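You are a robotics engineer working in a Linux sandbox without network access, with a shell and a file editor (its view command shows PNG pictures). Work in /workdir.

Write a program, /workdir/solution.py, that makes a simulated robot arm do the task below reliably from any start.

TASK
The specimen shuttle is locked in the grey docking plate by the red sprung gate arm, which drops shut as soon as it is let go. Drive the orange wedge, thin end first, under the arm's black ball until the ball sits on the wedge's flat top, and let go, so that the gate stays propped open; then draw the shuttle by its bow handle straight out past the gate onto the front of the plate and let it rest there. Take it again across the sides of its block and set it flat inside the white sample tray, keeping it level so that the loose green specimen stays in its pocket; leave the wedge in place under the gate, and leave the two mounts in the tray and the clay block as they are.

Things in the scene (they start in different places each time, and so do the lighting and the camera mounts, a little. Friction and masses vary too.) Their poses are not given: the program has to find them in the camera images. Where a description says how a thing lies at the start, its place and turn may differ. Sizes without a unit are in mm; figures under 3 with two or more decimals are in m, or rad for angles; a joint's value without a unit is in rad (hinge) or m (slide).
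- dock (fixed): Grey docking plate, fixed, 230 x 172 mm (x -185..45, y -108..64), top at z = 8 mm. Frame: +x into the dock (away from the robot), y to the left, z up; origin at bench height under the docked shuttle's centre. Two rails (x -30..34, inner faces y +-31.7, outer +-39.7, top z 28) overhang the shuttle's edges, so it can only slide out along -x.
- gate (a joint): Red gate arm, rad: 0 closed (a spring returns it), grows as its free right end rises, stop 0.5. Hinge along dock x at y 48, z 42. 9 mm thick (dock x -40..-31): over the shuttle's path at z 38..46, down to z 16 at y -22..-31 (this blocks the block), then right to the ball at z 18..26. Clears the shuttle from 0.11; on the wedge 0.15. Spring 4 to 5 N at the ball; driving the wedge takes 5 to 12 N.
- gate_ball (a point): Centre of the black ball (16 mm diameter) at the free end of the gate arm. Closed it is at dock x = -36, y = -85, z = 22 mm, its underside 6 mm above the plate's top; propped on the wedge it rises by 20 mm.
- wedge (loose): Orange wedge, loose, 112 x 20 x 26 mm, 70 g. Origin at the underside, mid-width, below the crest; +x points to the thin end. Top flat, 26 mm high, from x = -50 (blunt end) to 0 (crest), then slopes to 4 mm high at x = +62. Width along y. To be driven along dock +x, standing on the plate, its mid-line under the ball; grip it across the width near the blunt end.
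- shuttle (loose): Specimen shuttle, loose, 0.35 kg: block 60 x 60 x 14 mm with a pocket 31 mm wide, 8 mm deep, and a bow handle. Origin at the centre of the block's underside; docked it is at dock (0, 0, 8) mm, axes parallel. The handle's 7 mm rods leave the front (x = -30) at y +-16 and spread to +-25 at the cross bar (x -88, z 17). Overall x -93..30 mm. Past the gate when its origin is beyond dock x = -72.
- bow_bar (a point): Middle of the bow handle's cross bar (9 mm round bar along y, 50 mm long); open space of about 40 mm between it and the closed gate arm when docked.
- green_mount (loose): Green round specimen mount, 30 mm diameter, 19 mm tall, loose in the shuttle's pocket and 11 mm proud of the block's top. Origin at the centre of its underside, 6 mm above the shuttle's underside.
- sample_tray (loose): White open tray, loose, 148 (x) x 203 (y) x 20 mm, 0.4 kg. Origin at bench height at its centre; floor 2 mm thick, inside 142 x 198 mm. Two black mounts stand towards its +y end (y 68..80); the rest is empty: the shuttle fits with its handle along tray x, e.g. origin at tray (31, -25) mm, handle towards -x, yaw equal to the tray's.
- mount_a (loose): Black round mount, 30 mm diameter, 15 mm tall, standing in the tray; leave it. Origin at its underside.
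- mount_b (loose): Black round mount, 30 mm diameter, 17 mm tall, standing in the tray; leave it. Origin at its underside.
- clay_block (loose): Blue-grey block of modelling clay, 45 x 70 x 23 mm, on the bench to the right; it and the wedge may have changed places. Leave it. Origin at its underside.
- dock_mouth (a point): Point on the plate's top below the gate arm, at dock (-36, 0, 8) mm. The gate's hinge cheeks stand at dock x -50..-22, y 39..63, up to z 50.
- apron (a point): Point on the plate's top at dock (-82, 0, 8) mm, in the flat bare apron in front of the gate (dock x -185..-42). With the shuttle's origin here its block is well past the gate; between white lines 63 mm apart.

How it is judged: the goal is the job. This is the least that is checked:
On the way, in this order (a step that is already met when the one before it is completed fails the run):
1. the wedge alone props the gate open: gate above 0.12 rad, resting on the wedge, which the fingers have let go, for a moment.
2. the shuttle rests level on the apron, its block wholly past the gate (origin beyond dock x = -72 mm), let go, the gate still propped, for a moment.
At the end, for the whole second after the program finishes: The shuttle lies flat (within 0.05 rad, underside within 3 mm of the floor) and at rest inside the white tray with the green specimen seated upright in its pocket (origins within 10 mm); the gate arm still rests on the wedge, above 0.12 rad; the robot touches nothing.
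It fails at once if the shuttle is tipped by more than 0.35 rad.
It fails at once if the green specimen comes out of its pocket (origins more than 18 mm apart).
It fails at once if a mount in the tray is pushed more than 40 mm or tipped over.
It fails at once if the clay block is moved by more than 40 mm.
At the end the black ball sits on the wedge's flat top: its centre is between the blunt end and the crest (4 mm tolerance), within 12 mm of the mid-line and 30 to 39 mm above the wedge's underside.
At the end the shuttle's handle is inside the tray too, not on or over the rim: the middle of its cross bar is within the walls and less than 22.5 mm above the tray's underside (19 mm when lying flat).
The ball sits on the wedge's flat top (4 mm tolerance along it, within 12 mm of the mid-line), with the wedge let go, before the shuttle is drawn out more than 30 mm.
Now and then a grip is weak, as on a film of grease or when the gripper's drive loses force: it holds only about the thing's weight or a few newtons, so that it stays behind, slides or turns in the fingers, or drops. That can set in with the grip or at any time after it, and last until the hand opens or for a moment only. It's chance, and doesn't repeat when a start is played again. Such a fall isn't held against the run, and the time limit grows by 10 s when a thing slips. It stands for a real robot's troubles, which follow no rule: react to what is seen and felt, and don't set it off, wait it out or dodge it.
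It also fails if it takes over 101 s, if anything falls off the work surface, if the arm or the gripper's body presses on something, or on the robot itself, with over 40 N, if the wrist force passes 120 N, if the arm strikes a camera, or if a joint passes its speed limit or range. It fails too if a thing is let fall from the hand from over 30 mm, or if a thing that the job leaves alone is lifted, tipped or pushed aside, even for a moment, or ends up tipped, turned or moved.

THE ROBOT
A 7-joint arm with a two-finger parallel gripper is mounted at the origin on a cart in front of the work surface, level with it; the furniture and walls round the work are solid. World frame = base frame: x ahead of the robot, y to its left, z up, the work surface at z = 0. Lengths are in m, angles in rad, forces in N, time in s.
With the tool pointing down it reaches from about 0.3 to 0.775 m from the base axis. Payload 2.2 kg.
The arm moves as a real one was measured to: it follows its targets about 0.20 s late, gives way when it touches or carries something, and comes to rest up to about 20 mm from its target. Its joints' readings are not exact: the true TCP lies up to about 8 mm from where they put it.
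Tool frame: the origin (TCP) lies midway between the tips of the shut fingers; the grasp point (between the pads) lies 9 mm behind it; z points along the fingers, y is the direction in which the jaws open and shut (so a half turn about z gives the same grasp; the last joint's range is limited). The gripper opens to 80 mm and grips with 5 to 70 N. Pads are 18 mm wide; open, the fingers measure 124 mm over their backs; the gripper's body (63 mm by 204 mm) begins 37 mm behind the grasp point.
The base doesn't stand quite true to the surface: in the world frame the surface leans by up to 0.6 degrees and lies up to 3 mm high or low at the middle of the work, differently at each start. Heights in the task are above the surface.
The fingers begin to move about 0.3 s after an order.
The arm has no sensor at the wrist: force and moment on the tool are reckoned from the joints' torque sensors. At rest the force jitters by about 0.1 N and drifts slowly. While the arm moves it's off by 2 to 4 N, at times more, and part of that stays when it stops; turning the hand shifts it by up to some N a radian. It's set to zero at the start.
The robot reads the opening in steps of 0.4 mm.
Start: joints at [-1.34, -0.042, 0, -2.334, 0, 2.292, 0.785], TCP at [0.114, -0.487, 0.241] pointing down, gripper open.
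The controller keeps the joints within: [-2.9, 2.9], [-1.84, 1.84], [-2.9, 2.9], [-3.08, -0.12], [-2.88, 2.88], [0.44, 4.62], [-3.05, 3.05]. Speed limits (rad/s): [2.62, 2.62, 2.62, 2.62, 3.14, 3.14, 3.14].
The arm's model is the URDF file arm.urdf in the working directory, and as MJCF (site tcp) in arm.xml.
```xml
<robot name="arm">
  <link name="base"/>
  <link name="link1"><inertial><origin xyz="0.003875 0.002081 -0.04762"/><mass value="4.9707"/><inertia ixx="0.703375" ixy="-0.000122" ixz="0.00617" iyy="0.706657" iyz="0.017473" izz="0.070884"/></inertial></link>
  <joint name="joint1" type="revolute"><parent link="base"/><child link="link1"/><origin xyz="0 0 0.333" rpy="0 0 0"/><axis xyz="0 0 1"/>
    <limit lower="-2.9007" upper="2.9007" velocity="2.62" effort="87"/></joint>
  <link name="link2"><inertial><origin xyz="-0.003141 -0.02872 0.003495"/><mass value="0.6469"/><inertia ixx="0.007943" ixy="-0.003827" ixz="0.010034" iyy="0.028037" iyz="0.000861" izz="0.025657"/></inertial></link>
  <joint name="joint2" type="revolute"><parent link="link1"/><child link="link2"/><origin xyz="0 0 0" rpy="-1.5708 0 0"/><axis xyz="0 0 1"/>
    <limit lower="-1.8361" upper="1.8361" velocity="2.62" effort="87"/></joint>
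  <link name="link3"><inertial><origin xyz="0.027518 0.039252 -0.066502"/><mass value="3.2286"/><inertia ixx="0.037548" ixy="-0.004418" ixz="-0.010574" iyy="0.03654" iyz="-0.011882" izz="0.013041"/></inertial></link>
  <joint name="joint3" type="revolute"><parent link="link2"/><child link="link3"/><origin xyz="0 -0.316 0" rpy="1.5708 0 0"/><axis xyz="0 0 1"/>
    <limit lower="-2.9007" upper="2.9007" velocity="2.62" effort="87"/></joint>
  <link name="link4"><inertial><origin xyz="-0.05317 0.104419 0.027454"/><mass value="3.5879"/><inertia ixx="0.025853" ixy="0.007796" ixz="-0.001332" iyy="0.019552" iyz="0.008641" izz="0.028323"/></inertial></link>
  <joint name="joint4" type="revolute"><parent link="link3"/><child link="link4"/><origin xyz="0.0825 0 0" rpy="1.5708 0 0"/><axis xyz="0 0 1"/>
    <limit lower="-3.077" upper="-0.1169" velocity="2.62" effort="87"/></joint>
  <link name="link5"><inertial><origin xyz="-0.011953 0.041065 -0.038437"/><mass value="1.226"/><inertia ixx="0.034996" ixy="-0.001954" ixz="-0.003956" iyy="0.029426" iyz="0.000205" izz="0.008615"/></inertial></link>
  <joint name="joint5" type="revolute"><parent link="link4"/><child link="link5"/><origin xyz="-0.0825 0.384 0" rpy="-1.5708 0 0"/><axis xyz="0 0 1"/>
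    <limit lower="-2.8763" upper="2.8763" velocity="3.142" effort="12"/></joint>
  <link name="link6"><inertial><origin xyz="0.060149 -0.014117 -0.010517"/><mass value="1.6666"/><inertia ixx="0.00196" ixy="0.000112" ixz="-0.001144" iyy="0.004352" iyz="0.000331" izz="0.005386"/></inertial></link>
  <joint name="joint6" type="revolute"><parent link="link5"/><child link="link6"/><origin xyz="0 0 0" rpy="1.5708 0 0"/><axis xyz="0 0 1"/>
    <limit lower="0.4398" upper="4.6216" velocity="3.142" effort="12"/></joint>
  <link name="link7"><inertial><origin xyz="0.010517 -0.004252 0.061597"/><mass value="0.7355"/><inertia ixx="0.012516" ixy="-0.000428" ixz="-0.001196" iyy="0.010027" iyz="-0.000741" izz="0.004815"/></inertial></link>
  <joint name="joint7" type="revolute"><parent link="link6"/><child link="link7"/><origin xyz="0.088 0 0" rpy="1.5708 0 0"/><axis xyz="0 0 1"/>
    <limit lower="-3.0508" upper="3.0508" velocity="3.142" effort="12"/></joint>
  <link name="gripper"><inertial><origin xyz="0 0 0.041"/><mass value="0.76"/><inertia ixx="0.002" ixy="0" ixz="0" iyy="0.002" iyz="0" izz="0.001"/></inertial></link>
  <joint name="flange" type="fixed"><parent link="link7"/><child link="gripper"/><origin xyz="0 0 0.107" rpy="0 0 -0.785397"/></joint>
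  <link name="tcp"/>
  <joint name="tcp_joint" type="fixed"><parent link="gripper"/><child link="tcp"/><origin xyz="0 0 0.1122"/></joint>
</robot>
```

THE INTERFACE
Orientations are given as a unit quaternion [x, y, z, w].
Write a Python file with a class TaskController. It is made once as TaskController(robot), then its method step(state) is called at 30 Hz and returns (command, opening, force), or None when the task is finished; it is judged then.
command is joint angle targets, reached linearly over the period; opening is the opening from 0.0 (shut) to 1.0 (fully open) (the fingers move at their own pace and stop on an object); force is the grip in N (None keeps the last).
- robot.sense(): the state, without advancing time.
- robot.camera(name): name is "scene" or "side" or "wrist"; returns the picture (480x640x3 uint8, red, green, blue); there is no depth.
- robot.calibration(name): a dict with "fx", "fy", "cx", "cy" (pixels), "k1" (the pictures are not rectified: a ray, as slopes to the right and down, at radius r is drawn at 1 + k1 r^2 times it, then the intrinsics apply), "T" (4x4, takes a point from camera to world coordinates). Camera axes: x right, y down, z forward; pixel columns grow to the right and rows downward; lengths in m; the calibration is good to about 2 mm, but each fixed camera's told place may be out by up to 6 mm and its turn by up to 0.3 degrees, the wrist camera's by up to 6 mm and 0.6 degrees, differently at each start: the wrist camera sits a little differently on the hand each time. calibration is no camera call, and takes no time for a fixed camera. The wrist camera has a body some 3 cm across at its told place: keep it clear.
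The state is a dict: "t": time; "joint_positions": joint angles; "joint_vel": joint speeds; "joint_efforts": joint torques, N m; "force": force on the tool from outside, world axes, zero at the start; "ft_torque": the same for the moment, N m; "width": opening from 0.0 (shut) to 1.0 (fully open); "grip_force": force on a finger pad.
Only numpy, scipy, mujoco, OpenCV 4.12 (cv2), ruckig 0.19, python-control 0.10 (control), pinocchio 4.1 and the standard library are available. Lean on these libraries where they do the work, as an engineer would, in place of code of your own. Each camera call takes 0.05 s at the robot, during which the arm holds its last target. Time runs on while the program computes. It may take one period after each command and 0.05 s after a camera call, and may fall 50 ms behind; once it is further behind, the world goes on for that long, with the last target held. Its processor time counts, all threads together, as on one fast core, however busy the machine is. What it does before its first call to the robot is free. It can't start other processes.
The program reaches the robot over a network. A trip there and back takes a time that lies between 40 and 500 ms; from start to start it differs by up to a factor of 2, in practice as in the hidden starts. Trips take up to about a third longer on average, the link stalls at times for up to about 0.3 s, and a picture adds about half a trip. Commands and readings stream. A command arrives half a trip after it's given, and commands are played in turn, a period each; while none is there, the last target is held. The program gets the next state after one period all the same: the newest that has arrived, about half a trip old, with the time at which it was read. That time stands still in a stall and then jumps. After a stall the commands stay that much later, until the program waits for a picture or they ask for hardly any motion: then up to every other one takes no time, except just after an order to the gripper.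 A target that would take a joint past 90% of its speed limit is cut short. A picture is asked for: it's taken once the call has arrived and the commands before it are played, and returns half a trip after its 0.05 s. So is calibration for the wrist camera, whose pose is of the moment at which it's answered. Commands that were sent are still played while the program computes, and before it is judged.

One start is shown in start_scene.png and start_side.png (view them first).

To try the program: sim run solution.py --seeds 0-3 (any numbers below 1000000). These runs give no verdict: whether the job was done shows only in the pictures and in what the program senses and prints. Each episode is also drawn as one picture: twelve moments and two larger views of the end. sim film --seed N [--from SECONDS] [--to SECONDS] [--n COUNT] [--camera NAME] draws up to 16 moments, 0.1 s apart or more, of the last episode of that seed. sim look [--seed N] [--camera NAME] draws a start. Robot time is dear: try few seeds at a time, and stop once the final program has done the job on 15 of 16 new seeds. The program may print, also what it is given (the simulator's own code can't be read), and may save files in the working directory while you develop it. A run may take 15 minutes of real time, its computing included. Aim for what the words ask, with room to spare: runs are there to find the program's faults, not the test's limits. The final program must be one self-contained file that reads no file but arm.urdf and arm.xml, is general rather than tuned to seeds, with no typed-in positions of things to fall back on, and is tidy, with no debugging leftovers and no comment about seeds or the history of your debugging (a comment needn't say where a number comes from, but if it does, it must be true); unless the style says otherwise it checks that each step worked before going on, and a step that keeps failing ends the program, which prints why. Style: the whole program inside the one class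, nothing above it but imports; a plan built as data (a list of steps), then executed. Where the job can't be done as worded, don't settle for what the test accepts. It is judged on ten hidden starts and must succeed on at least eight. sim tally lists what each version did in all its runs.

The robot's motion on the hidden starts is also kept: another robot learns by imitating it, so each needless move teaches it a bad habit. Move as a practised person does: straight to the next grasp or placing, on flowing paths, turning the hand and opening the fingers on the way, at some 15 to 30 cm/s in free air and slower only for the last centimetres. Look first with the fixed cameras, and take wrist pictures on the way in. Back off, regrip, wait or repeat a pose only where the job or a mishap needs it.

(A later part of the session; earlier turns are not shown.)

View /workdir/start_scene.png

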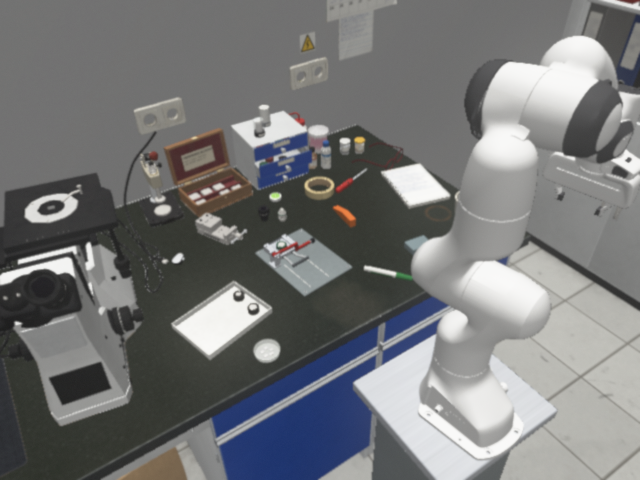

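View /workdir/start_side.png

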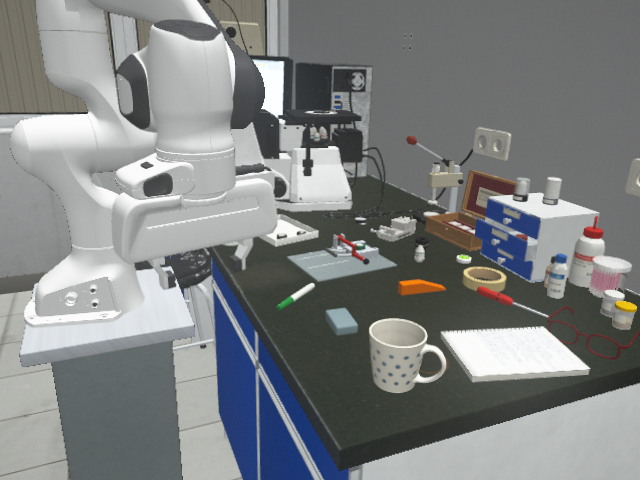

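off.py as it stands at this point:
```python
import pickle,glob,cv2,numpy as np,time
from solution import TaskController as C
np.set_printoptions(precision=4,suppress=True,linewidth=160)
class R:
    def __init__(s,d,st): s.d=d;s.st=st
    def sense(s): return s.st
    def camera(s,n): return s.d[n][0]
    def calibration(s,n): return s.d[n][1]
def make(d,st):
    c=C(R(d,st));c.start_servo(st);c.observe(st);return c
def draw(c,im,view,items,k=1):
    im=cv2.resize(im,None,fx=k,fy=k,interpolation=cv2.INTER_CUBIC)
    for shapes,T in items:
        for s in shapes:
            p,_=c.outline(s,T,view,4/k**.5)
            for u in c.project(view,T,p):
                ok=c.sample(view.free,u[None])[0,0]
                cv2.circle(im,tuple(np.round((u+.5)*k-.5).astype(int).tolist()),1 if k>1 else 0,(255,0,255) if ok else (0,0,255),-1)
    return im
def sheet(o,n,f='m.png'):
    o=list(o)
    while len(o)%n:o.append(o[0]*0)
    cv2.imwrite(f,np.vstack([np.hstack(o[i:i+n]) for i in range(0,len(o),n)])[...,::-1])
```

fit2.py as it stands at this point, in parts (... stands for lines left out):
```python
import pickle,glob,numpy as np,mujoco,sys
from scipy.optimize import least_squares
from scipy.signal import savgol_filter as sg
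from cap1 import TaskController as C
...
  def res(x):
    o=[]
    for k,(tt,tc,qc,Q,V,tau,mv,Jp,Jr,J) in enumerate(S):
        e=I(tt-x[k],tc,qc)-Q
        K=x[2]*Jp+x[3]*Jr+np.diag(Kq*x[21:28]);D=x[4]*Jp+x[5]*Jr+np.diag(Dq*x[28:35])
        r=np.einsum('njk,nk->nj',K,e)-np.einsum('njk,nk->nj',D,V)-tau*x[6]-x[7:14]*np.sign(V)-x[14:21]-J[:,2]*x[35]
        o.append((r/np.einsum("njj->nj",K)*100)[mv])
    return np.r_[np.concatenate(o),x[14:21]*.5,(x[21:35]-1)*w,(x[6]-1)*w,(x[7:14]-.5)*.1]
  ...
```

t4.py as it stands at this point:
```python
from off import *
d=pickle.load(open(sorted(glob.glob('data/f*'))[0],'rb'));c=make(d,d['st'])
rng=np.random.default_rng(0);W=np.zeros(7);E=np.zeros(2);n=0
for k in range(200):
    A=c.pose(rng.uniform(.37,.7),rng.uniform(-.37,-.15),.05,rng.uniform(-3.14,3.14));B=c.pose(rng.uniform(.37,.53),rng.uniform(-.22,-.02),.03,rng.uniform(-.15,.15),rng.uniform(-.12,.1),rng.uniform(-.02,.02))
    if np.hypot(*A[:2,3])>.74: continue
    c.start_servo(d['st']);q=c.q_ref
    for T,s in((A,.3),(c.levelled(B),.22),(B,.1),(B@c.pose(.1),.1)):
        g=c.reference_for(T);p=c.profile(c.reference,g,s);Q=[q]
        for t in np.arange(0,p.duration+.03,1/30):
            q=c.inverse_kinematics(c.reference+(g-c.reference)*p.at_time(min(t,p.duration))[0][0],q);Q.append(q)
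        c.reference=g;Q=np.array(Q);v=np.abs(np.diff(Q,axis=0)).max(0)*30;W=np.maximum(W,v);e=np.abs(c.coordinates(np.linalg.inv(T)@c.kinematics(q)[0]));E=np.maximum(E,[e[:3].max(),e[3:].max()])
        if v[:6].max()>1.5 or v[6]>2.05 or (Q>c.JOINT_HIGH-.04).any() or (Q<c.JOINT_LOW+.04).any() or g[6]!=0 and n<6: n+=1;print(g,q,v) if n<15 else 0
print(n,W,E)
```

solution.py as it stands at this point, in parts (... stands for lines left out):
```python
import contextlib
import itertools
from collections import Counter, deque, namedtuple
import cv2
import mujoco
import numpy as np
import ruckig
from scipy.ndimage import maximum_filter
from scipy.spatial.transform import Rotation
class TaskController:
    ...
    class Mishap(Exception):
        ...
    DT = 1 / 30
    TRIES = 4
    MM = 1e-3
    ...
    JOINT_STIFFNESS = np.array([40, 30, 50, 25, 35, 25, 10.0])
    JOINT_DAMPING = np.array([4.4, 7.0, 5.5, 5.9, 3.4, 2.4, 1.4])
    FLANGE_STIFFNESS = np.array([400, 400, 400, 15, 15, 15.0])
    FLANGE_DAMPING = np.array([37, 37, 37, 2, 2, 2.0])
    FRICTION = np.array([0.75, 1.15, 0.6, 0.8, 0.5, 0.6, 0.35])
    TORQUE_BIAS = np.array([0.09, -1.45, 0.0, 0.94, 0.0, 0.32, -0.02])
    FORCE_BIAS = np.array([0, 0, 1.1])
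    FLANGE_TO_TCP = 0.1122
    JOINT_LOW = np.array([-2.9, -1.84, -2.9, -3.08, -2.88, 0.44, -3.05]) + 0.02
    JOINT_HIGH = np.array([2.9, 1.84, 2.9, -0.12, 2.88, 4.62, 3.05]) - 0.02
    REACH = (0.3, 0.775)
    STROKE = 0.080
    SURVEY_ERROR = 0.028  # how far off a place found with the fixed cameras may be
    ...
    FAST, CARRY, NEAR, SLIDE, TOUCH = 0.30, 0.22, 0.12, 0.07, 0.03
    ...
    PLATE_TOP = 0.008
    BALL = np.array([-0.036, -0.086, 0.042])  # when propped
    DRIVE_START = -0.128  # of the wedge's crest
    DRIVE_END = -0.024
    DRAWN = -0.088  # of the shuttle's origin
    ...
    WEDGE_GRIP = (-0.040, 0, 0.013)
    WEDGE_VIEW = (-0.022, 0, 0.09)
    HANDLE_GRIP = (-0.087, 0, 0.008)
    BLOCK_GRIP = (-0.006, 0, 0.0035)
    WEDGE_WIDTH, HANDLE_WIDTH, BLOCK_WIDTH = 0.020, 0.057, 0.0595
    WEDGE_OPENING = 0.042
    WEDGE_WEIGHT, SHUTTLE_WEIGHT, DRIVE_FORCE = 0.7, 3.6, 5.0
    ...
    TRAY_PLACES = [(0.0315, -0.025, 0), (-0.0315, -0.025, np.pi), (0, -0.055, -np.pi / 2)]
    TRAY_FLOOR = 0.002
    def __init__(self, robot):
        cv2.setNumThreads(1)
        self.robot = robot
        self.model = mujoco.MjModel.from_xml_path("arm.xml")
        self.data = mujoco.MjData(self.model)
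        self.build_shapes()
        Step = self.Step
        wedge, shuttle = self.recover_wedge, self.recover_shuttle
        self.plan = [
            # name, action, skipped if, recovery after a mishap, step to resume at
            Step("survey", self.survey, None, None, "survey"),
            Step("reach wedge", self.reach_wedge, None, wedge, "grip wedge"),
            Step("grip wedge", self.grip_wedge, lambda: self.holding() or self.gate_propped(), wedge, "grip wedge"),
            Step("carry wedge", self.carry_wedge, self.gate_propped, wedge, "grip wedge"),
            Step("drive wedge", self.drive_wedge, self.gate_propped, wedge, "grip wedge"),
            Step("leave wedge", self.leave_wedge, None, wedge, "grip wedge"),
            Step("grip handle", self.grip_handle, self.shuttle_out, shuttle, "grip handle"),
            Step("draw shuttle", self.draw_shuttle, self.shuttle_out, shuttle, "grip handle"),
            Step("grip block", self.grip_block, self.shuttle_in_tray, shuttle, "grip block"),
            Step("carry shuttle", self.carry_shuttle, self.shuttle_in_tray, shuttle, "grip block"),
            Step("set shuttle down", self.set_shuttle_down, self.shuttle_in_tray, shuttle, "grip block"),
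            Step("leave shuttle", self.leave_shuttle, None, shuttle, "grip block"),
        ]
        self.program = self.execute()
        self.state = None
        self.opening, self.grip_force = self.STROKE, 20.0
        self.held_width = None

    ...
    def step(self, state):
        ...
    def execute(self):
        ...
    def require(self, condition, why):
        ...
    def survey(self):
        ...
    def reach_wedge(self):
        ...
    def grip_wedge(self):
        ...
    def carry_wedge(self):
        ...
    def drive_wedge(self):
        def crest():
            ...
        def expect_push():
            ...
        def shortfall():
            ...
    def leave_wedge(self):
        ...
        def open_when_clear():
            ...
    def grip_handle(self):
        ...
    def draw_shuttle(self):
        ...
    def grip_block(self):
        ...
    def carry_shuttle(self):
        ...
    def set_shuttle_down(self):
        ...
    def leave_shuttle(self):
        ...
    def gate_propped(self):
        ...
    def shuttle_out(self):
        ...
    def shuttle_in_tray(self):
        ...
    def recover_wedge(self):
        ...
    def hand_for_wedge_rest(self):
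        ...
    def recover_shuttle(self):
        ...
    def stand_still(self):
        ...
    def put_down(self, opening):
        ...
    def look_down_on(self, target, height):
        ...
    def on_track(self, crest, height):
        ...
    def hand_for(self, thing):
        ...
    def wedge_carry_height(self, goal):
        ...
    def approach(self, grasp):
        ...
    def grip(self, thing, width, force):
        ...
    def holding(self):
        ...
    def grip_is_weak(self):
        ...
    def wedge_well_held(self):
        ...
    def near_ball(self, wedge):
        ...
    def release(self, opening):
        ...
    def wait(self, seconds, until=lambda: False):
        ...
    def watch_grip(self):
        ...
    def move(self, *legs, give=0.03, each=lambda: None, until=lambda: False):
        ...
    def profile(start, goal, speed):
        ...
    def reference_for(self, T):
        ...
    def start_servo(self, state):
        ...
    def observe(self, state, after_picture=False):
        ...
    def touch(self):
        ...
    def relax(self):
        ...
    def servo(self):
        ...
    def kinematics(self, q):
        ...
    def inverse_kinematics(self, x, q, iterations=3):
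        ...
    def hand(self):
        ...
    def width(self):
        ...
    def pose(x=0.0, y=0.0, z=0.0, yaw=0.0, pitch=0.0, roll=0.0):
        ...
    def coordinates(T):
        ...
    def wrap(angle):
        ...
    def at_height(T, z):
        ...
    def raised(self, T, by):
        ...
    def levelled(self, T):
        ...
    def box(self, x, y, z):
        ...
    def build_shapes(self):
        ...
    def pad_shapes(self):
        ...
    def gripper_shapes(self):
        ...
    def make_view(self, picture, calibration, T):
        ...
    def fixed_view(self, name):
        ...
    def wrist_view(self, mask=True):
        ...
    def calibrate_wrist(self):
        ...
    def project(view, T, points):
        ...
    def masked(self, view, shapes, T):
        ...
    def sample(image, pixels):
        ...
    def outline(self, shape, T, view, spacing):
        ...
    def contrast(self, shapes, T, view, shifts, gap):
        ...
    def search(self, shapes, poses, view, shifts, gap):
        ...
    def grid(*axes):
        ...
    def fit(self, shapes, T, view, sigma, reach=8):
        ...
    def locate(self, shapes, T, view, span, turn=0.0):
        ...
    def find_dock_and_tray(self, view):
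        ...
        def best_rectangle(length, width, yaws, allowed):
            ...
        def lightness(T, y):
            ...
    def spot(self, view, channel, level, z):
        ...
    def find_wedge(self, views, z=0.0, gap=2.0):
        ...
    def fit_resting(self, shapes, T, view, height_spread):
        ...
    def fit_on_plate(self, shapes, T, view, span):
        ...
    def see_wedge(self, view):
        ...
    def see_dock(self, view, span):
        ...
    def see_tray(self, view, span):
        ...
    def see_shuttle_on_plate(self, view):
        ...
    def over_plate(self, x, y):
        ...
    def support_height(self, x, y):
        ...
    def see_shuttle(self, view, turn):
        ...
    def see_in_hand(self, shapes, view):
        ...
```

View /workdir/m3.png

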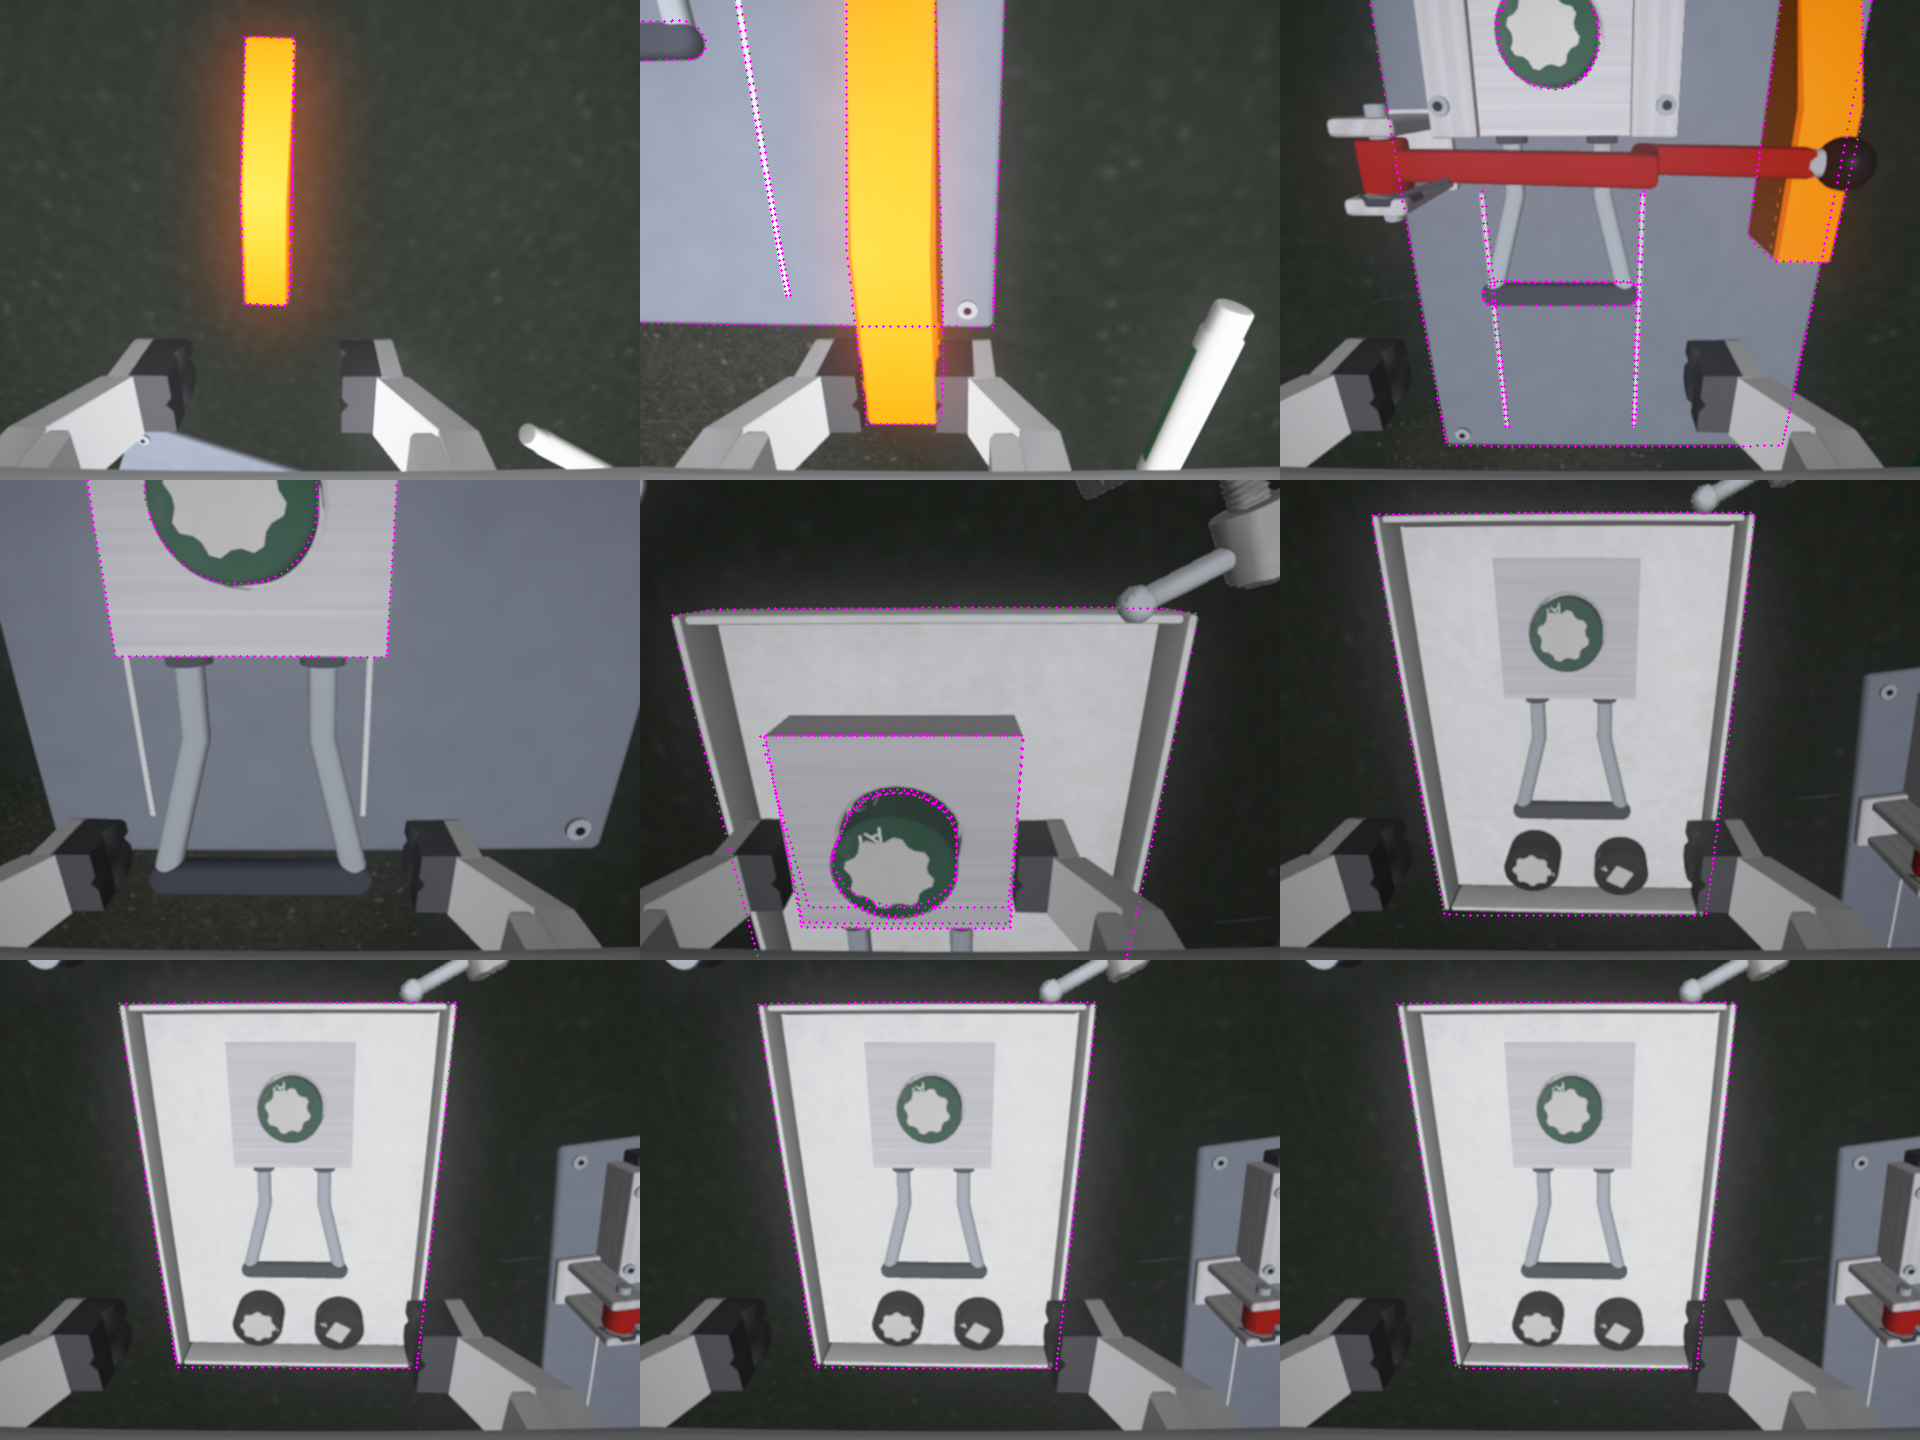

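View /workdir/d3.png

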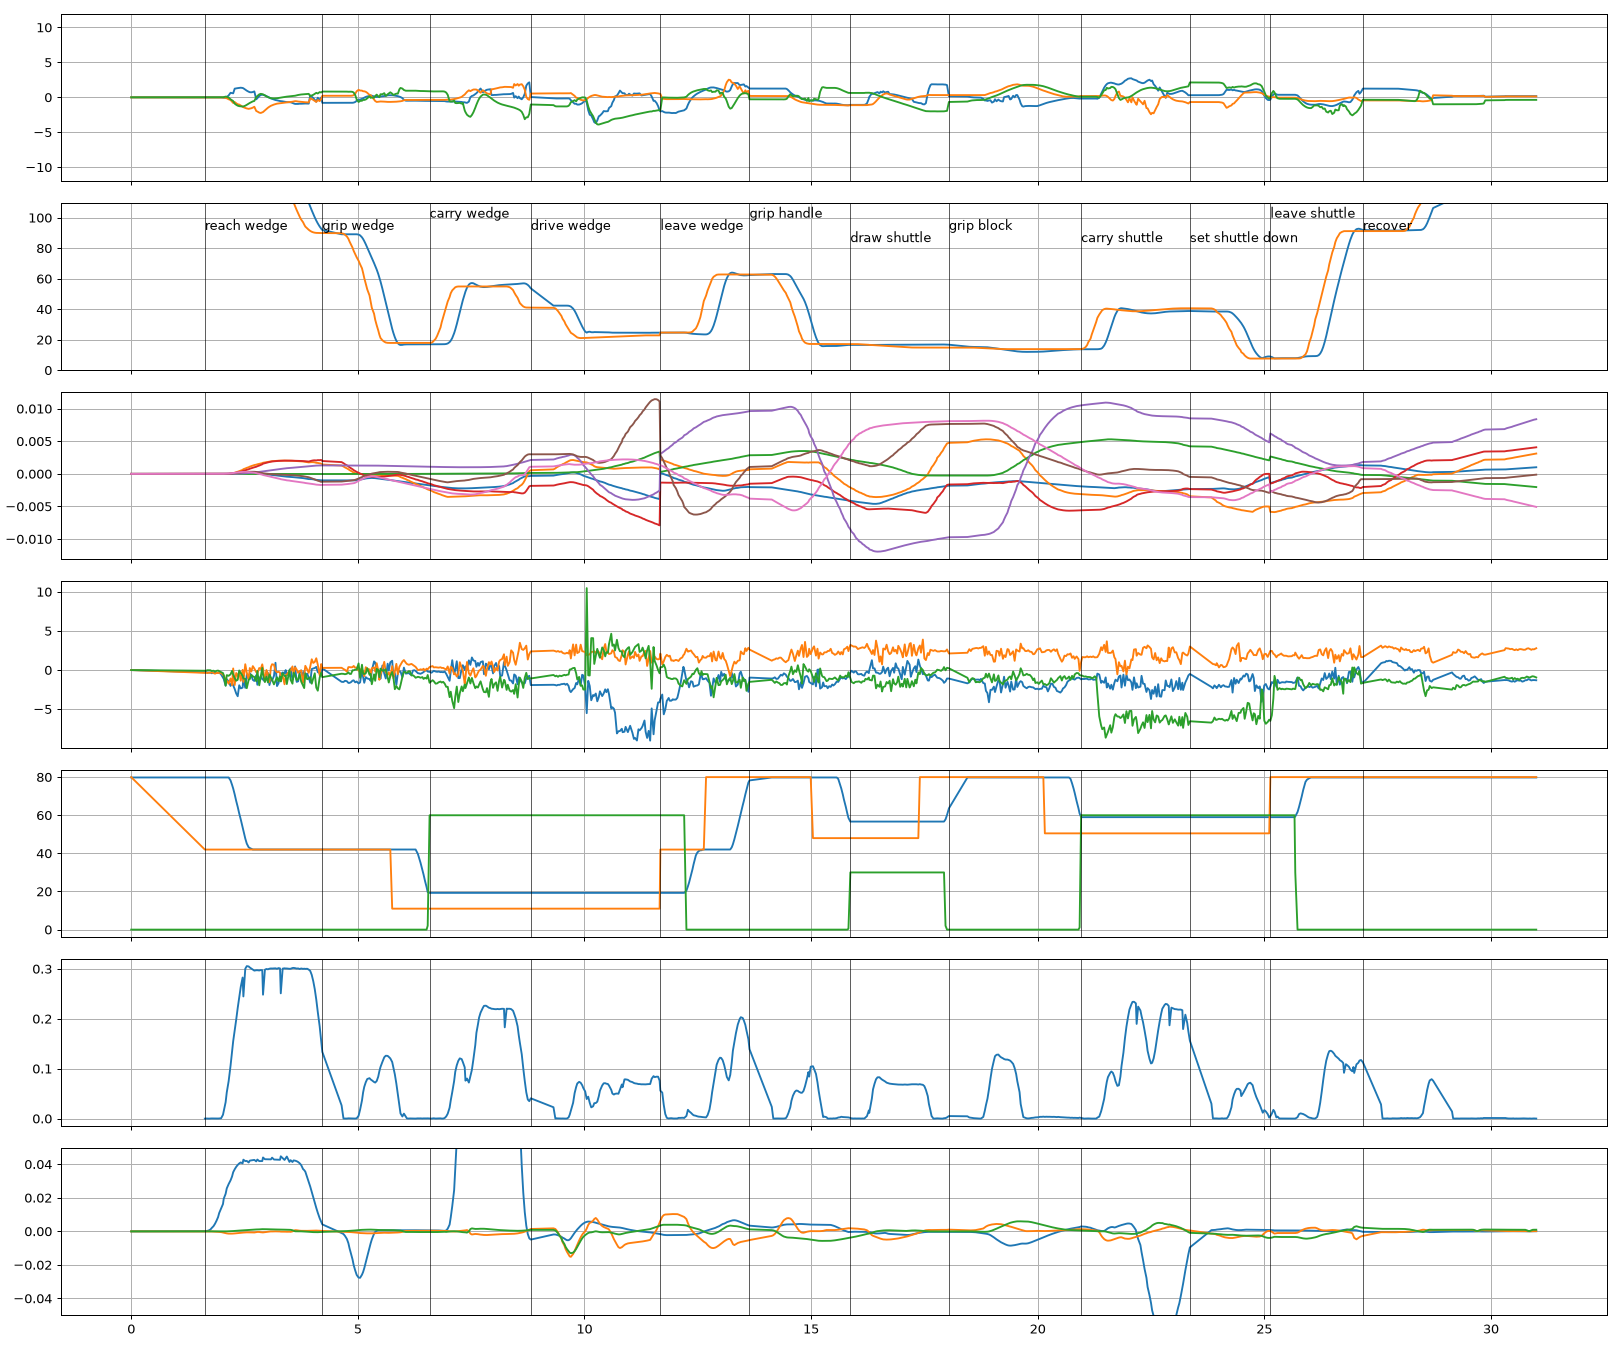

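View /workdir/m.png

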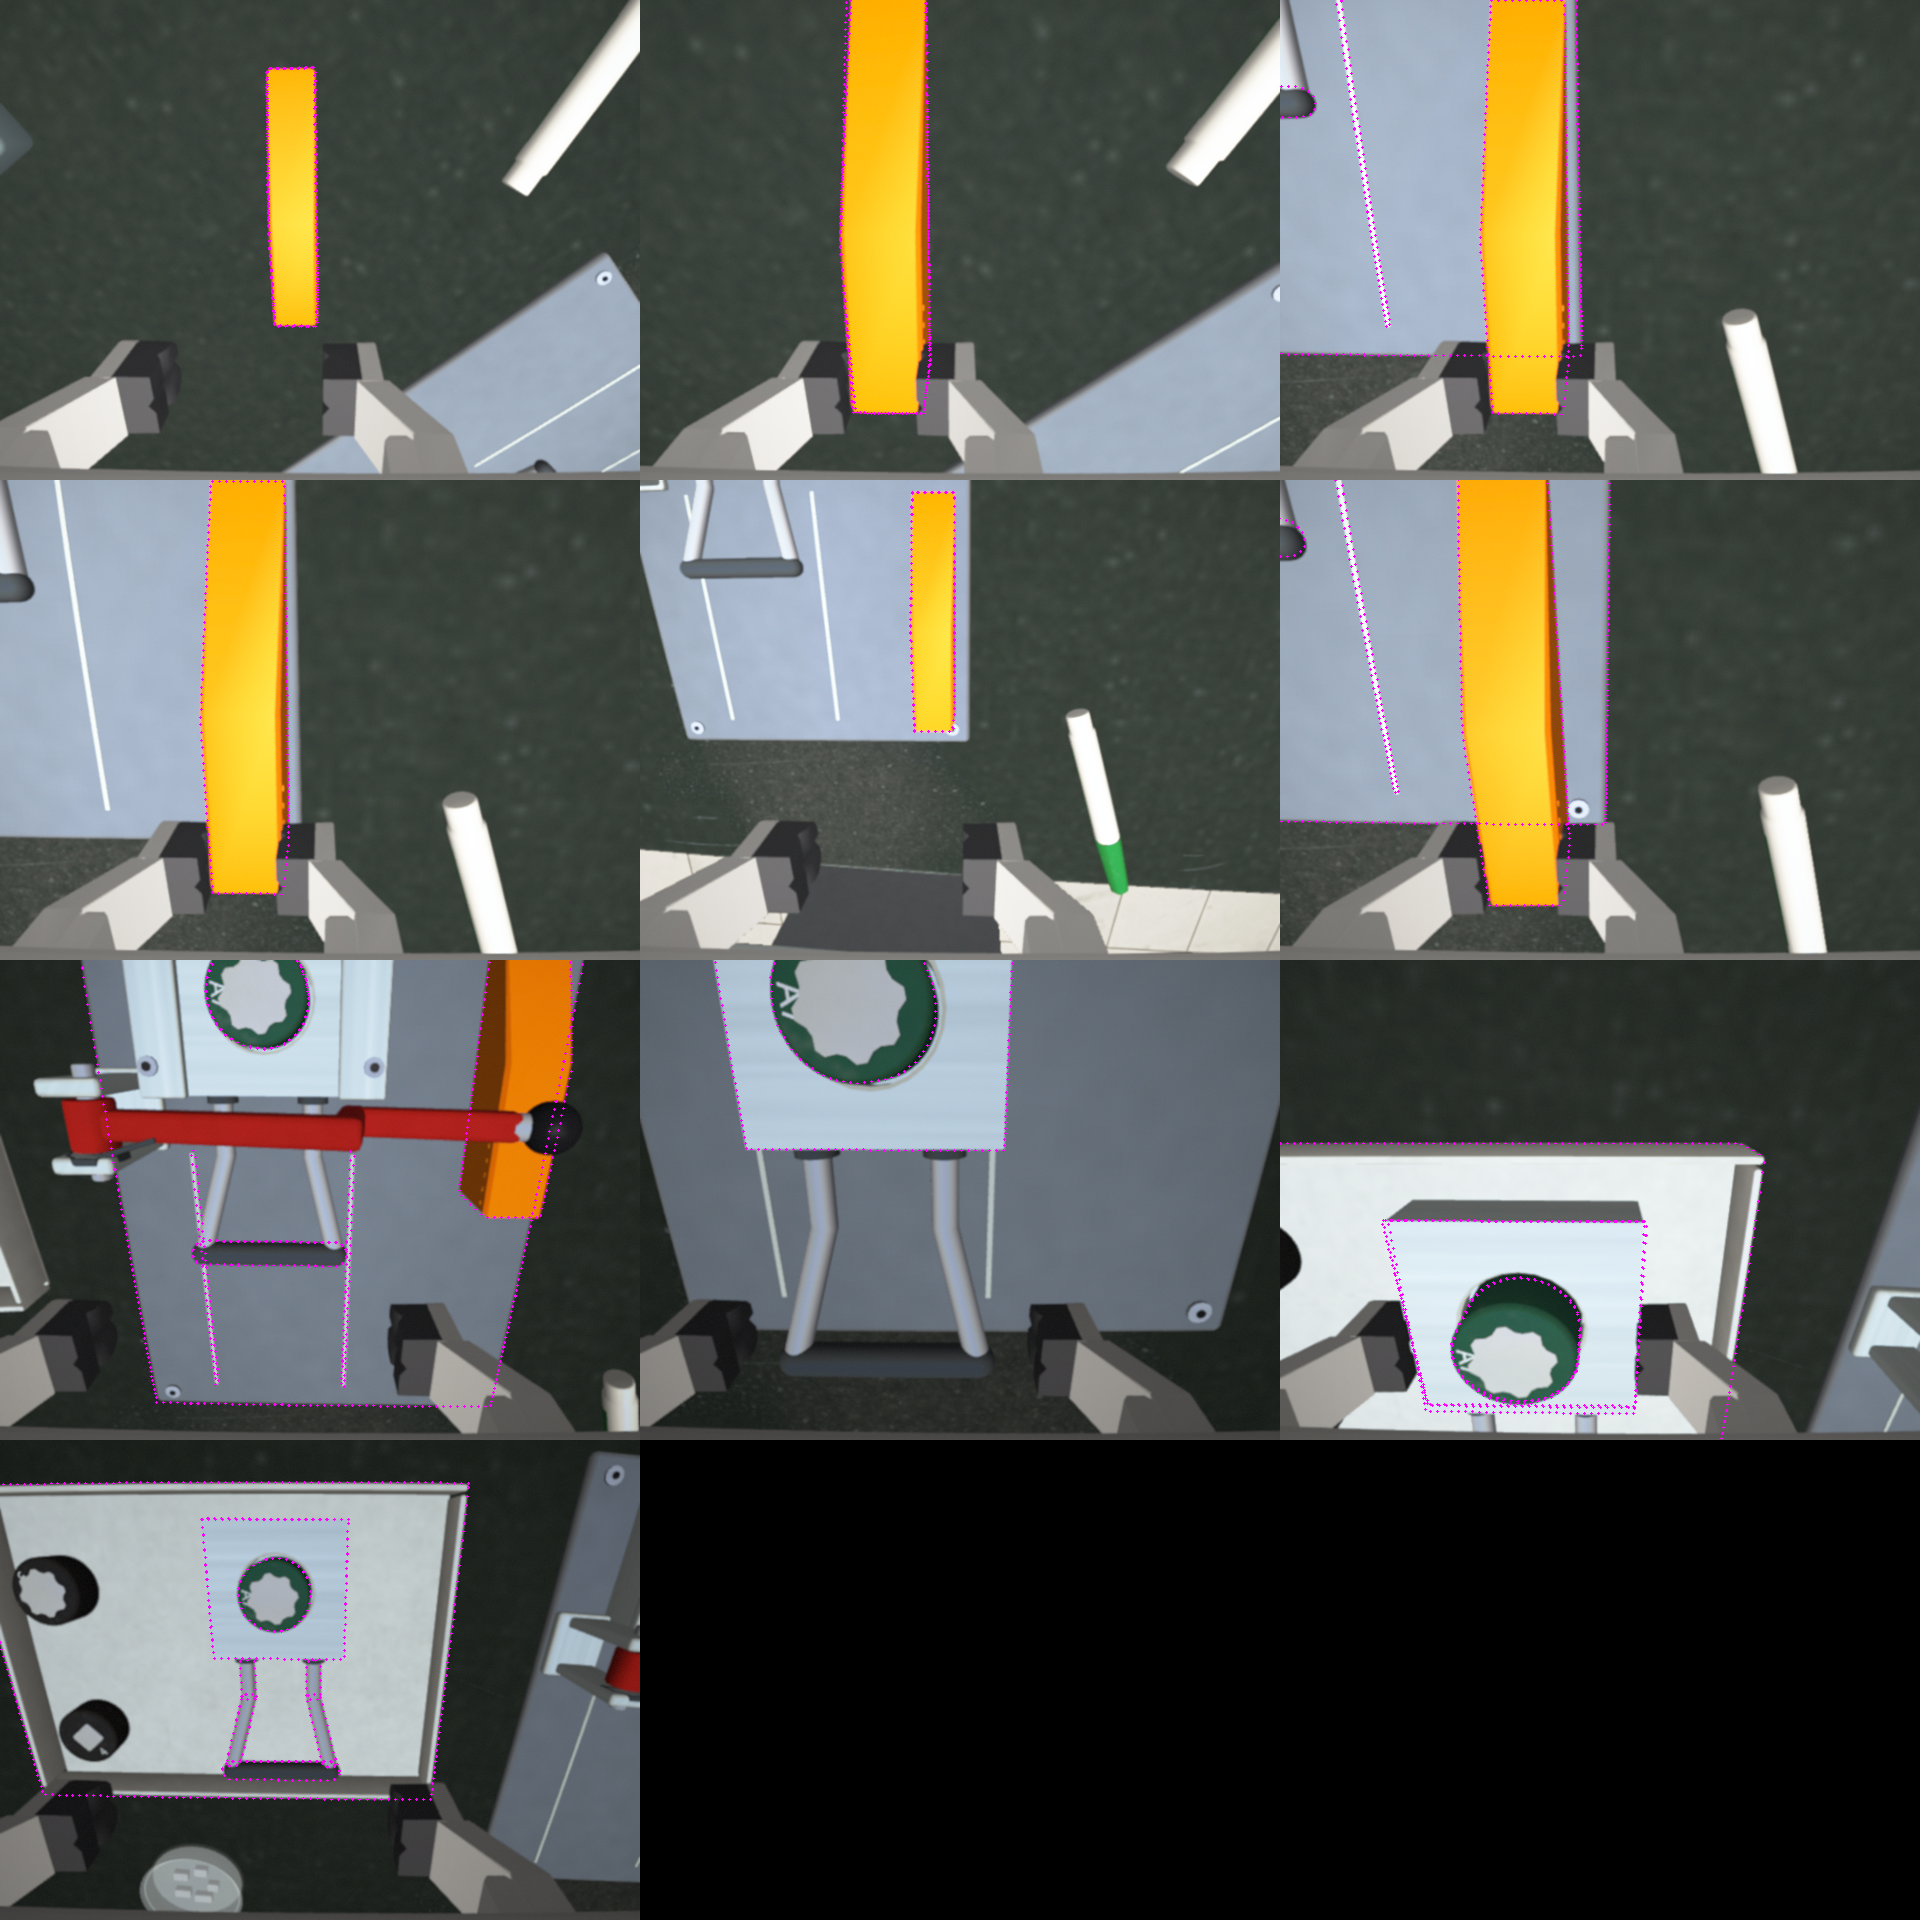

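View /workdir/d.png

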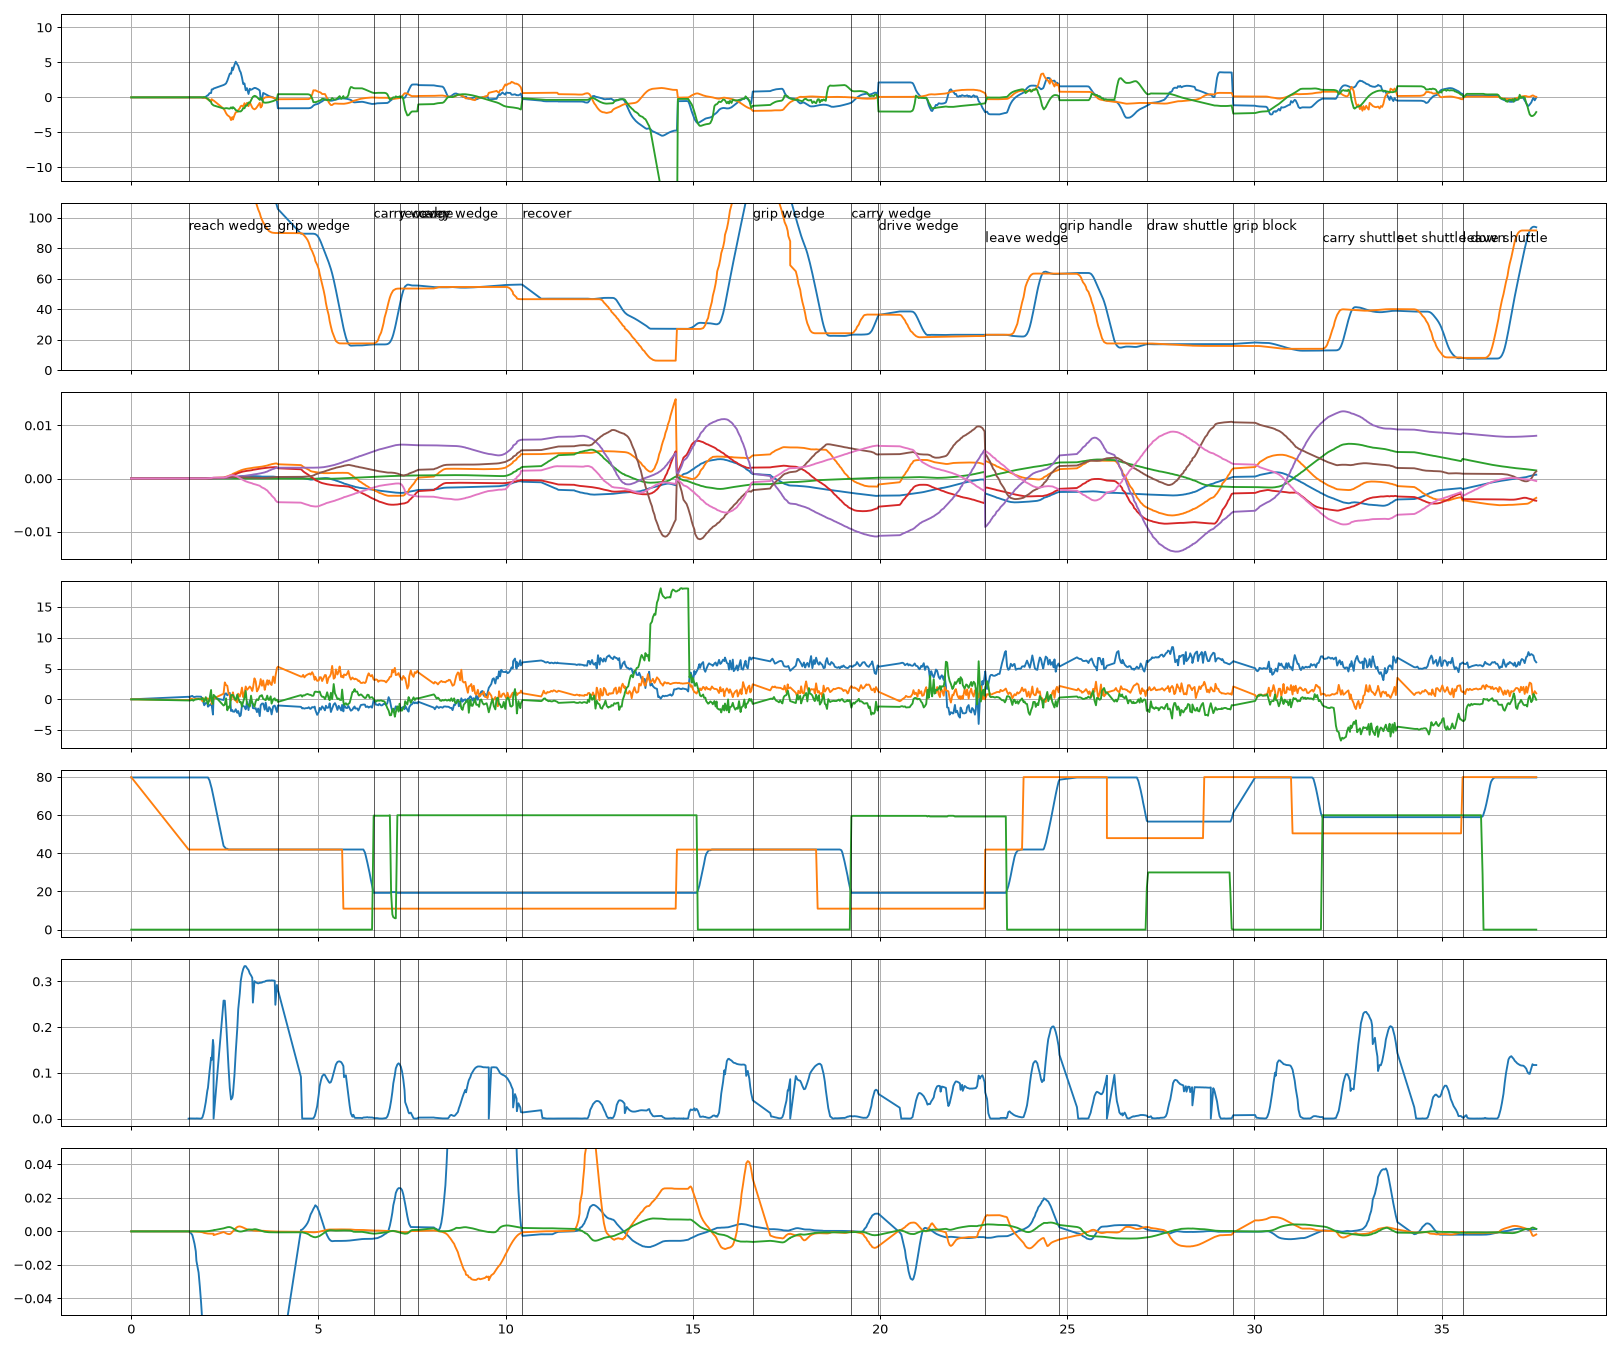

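```bash
cd /workdir; cat > t11.py <<'E'
from off import *
c=C(None);F=sorted(glob.glob('old/r*')+glob.glob('data/r*'))
for f in F:
    log,pics,cal,mount=pickle.load(open(f,'rb'))
    for n,im,st,fits in pics:
        if fits and fits[0][0]=='leave shuttle':
            x=cv2.GaussianBlur(im.astype(np.float32),(0,0),1.5);r,g,b=cv2.split(x);s=(g-r)/(r+g+b+40)*((g-b)>0.1*(g-r));k=np.unravel_index(cv2.blur(s,(5,5)).argmax(),s.shape)
            w=np.unravel_index(cv2.blur(g,(25,25)).argmax(),s.shape)
            print(x[k].round(),'tray',x[w].round(),'bench',np.median(x[(g<np.percentile(g,35))],0).round())
import mujoco
from scipy.optimize import least_squares
from scipy.signal import savgol_filter as sg
S=[]
for f in glob.glob('data/r*')+F[1:4]:
    log=pickle.load(open(f,'rb'))[0]
    t=np.array([l['st']['t'] for l in log]);tc=np.array([l['clock'] for l in log])-1/30;q=np.array([l['st']['joint_positions'] for l in log]);qc=np.array([l['qc'] for l in log]);N=np.array([l['name'] for l in log])
    for name in('reach wedge','grip wedge','carry wedge','grip handle','grip block','leave wedge'):
        i=np.where(N==name)[0][3:]
        if len(i)<30 or np.diff(i).max()>1 or np.diff(t[i]).max()>.06 or np.diff(t[i]).min()<=0: continue
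        tt=np.arange(t[i[0]]+.4,t[i[-1]],1/30);I=lambda T,t,y:np.stack([np.interp(T,t,y[:,j]) for j in range(7)],1)
        Q=I(tt,t[i],q[i]);V=sg(Q,7,3,1,1/30,axis=0);A=sg(Q,9,3,2,1/30,axis=0);tau=[];J=[];K=[];D=[]
        for a,b,e in zip(Q,V,A):
            c.data.qpos[:]=a;c.data.qvel[:]=0;c.data.qacc[:]=0;mujoco.mj_inverse(c.model,c.data);g=c.data.qfrc_inverse.copy()
            c.data.qvel[:]=b;c.data.qacc[:]=e;mujoco.mj_inverse(c.model,c.data);tau.append(c.data.qfrc_inverse-g)
            H,j=c.kinematics(a);fl=j.copy();fl[:3]+=np.cross(j[3:].T,.1122*H[:3,2]).T;J.append(j[2]);K.append(np.diag(c.JOINT_STIFFNESS)+fl.T*c.FLANGE_STIFFNESS@fl);D.append(np.diag(c.JOINT_DAMPING)+fl.T*c.FLANGE_DAMPING@fl)
        tau,J,K,D=map(np.array,(tau,J,K,D));base=np.einsum('njk,nk->nj',D,V)+tau+J*(.7*(name=='carry wedge'));mv=abs(V)>.006
        R=lambda d:np.einsum('njk,nk->nj',K,I(tt-d,tc,qc)-Q)-base
        d=min(np.arange(.15,.5,.003),key=lambda d:np.abs((R(d)-c.FRICTION*np.sign(V)-c.TORQUE_BIAS-1.1*J)[mv]).mean())
        S.append((R(d),V,J,mv))
R,V,J,mv=[np.concatenate(x) for x in zip(*S)]
def res(x): return np.r_[(R-x[:7]*np.sign(V)-x[7:14]-x[14]*J-x[15:]*V)[mv],x[7:14]*.3,x[15:]]
r=least_squares(res,np.r_[c.FRICTION,c.TORQUE_BIAS,1.1,np.zeros(7)],loss='soft_l1',f_scale=.05);print(r.x[:7],r.x[7:14],r.x[14],r.x[15:],mv.sum(0),np.median(abs(r.fun)),np.median(abs(res(np.r_[c.FRICTION,c.TORQUE_BIAS,1.1,np.zeros(7)]))))
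E
python t11.py; sed 's/rng.uniform(-.12,.1)/rng.uniform(-.35,.1)/; s/ or g\[6\]!=0 and n<6//' t4.py > t4b.py; python t4b.py
```

```text
[35. 76. 60.] tray [203. 209. 216.] bench [31. 35. 32.]
[39. 79. 59.] tray [205. 207. 202.] bench [32. 35. 29.]
[67. 90. 80.] tray [202. 204. 207.] bench [32. 35. 32.]
[33. 73. 59.] tray [195. 205. 205.] bench [29. 34. 29.]
[35. 72. 53.] tray [190. 188. 179.] bench [28. 31. 26.]
[33. 69. 52.] tray [189. 189. 189.] bench [27. 30. 25.]
[29. 63. 47.] tray [186. 187. 187.] bench [26. 28. 24.]
[54. 80. 64.] tray [203. 202. 194.] bench [31. 34. 28.]
[42. 72. 58.] tray [184. 186. 187.] bench [27. 30. 26.]
[35. 72. 56.] tray [203. 201. 204.] bench [29. 32. 28.]
[45. 90. 68.] tray [227. 227. 224.] bench [37. 41. 34.]
[33. 69. 52.] tray [196. 197. 197.] bench [28. 31. 27.]
[34. 74. 59.] tray [196. 205. 206.] bench [29. 34. 30.]
[30. 64. 49.] tray [179. 177. 179.] bench [24. 26. 22.]
[0.8148 1.038  0.7526 0.7981 0.8217 0.6037 0.3598] [-0.045   0.0877 -0.     -0.0506  0.0482  0.0796 -0.0056] 3.6841934229207203 [ 0.1503  0.4344 -0.      0.0358  0.0044  0.1924 -0.122 ] [ 990 1475    7 1444  294 1449 1033] 0.04326353415211576 0.10535001989665738
[ 0.4241 -0.1417  0.03    0.1171 -0.2478  0.0049  0.    ] [-0.2159  0.3806  0.0464 -2.5141  1.2978  3.0814 -0.7979] [0.9634 0.122  0.525  0.4934 4.2983 0.6009 3.7112]
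[ 0.3783 -0.1391  0.03   -0.0904 -0.3092  0.0032  0.    ] [-0.5129  0.3652  0.0252 -2.8117 -0.3426  3.4803  0.7254] [1.7608 0.2191 0.9377 0.3564 5.9616 0.9784 4.4514]
[ 0.5016 -0.1369  0.03    0.0989 -0.3455 -0.0054  0.    ] [-0.1763  0.4937  0.0474 -2.3072  1.3994  3.0888 -0.8416] [1.6114 0.1262 1.2152 0.8332 5.9331 0.8326 5.1211]
[ 0.4321 -0.2074  0.03    0.0678 -0.3105 -0.0042  0.    ] [-0.3545  0.4255  0.0366 -2.4153  1.4091  3.0423 -0.9996] [0.6549 0.1061 0.4287 0.4253 4.0563 0.6517 3.5654]
[ 0.4925 -0.0369  0.03   -0.1118 -0.3169 -0.0172  0.    ] [ 0.0032  0.4526 -0.0314 -2.5616  0.1611  3.3308  0.7139] [0.528  0.1071 0.3432 0.3246 1.6508 0.9429 1.2779]
[ 0.4462 -0.0472  0.03    0.0605 -0.2177  0.0107  0.    ] [-0.2851  0.3761  0.1038 -2.6534 -0.2377  3.24    0.7706] [0.967  0.0935 0.6076 0.2358 2.8212 0.7036 2.1429]
[ 0.3818 -0.1248  0.03   -0.0214 -0.1593  0.0035  0.    ] [-0.5376  0.3084  0.1274 -2.764  -0.275   3.2209  0.6637] [1.2898 0.1064 0.7344 0.2295 3.9931 0.5643 2.9807]
[ 0.4805 -0.1269  0.0459 -0.0214 -0.1593  0.0035  0.    ] [-0.266   0.3779  0.0288 -2.4856  0.2102  3.0152  0.36  ] [0.7892 0.0953 0.3904 0.3472 1.8613 0.2675 1.3689]
[ 0.5018 -0.0406  0.03    0.025  -0.3319  0.0085  0.    ] [-0.1948  0.47    0.0468 -2.5338 -0.2351  3.3343  0.841 ] [0.756  0.1222 0.4895 0.331  2.5193 0.958  1.9921]
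[ 0.3904 -0.0748  0.03   -0.066  -0.2642  0.0145  0.    ] [-0.2937  0.3368  0.0194 -2.8232 -0.2239  3.4225  0.7966] [1.0482 0.1558 0.5834 0.2777 3.1766 0.8837 2.3572]
[ 0.3838 -0.0808  0.03   -0.0516 -0.2711  0.007   0.    ] [-0.3115  0.3355  0.0173 -2.8405 -0.2201  3.4447  0.7592] [1.012  0.1602 0.5661 0.2797 3.0583 0.8951 2.2467]
[ 0.4019 -0.1176  0.03   -0.1428 -0.2765  0.0153  0.    ] [-0.4097  0.3619  0.0283 -2.7635 -0.2742  3.4001  0.8164] [1.2071 0.1643 0.6852 0.3077 3.8758 0.9162 2.913 ]
[ 0.42   -0.0768  0.03    0.1203 -0.1962 -0.0104  0.    ] [-0.3751  0.3461  0.1054 -2.7066 -0.2752  3.2414  0.6636] [1.1334 0.1047 0.6741 0.2407 3.4278 0.6543 2.5938]
[ 0.3708 -0.1554  0.03    0.1472 -0.2309  0.0132  0.    ] [-0.2589  0.3184  0.0248 -2.6072  1.4464  3.0501 -1.0363] [0.9344 0.1354 0.4963 0.4908 4.6776 0.4492 3.9715]
61 [2.4576 0.6937 1.3233 1.0955 8.9041 1.1256 7.0347] [0.0001 0.0071]
```

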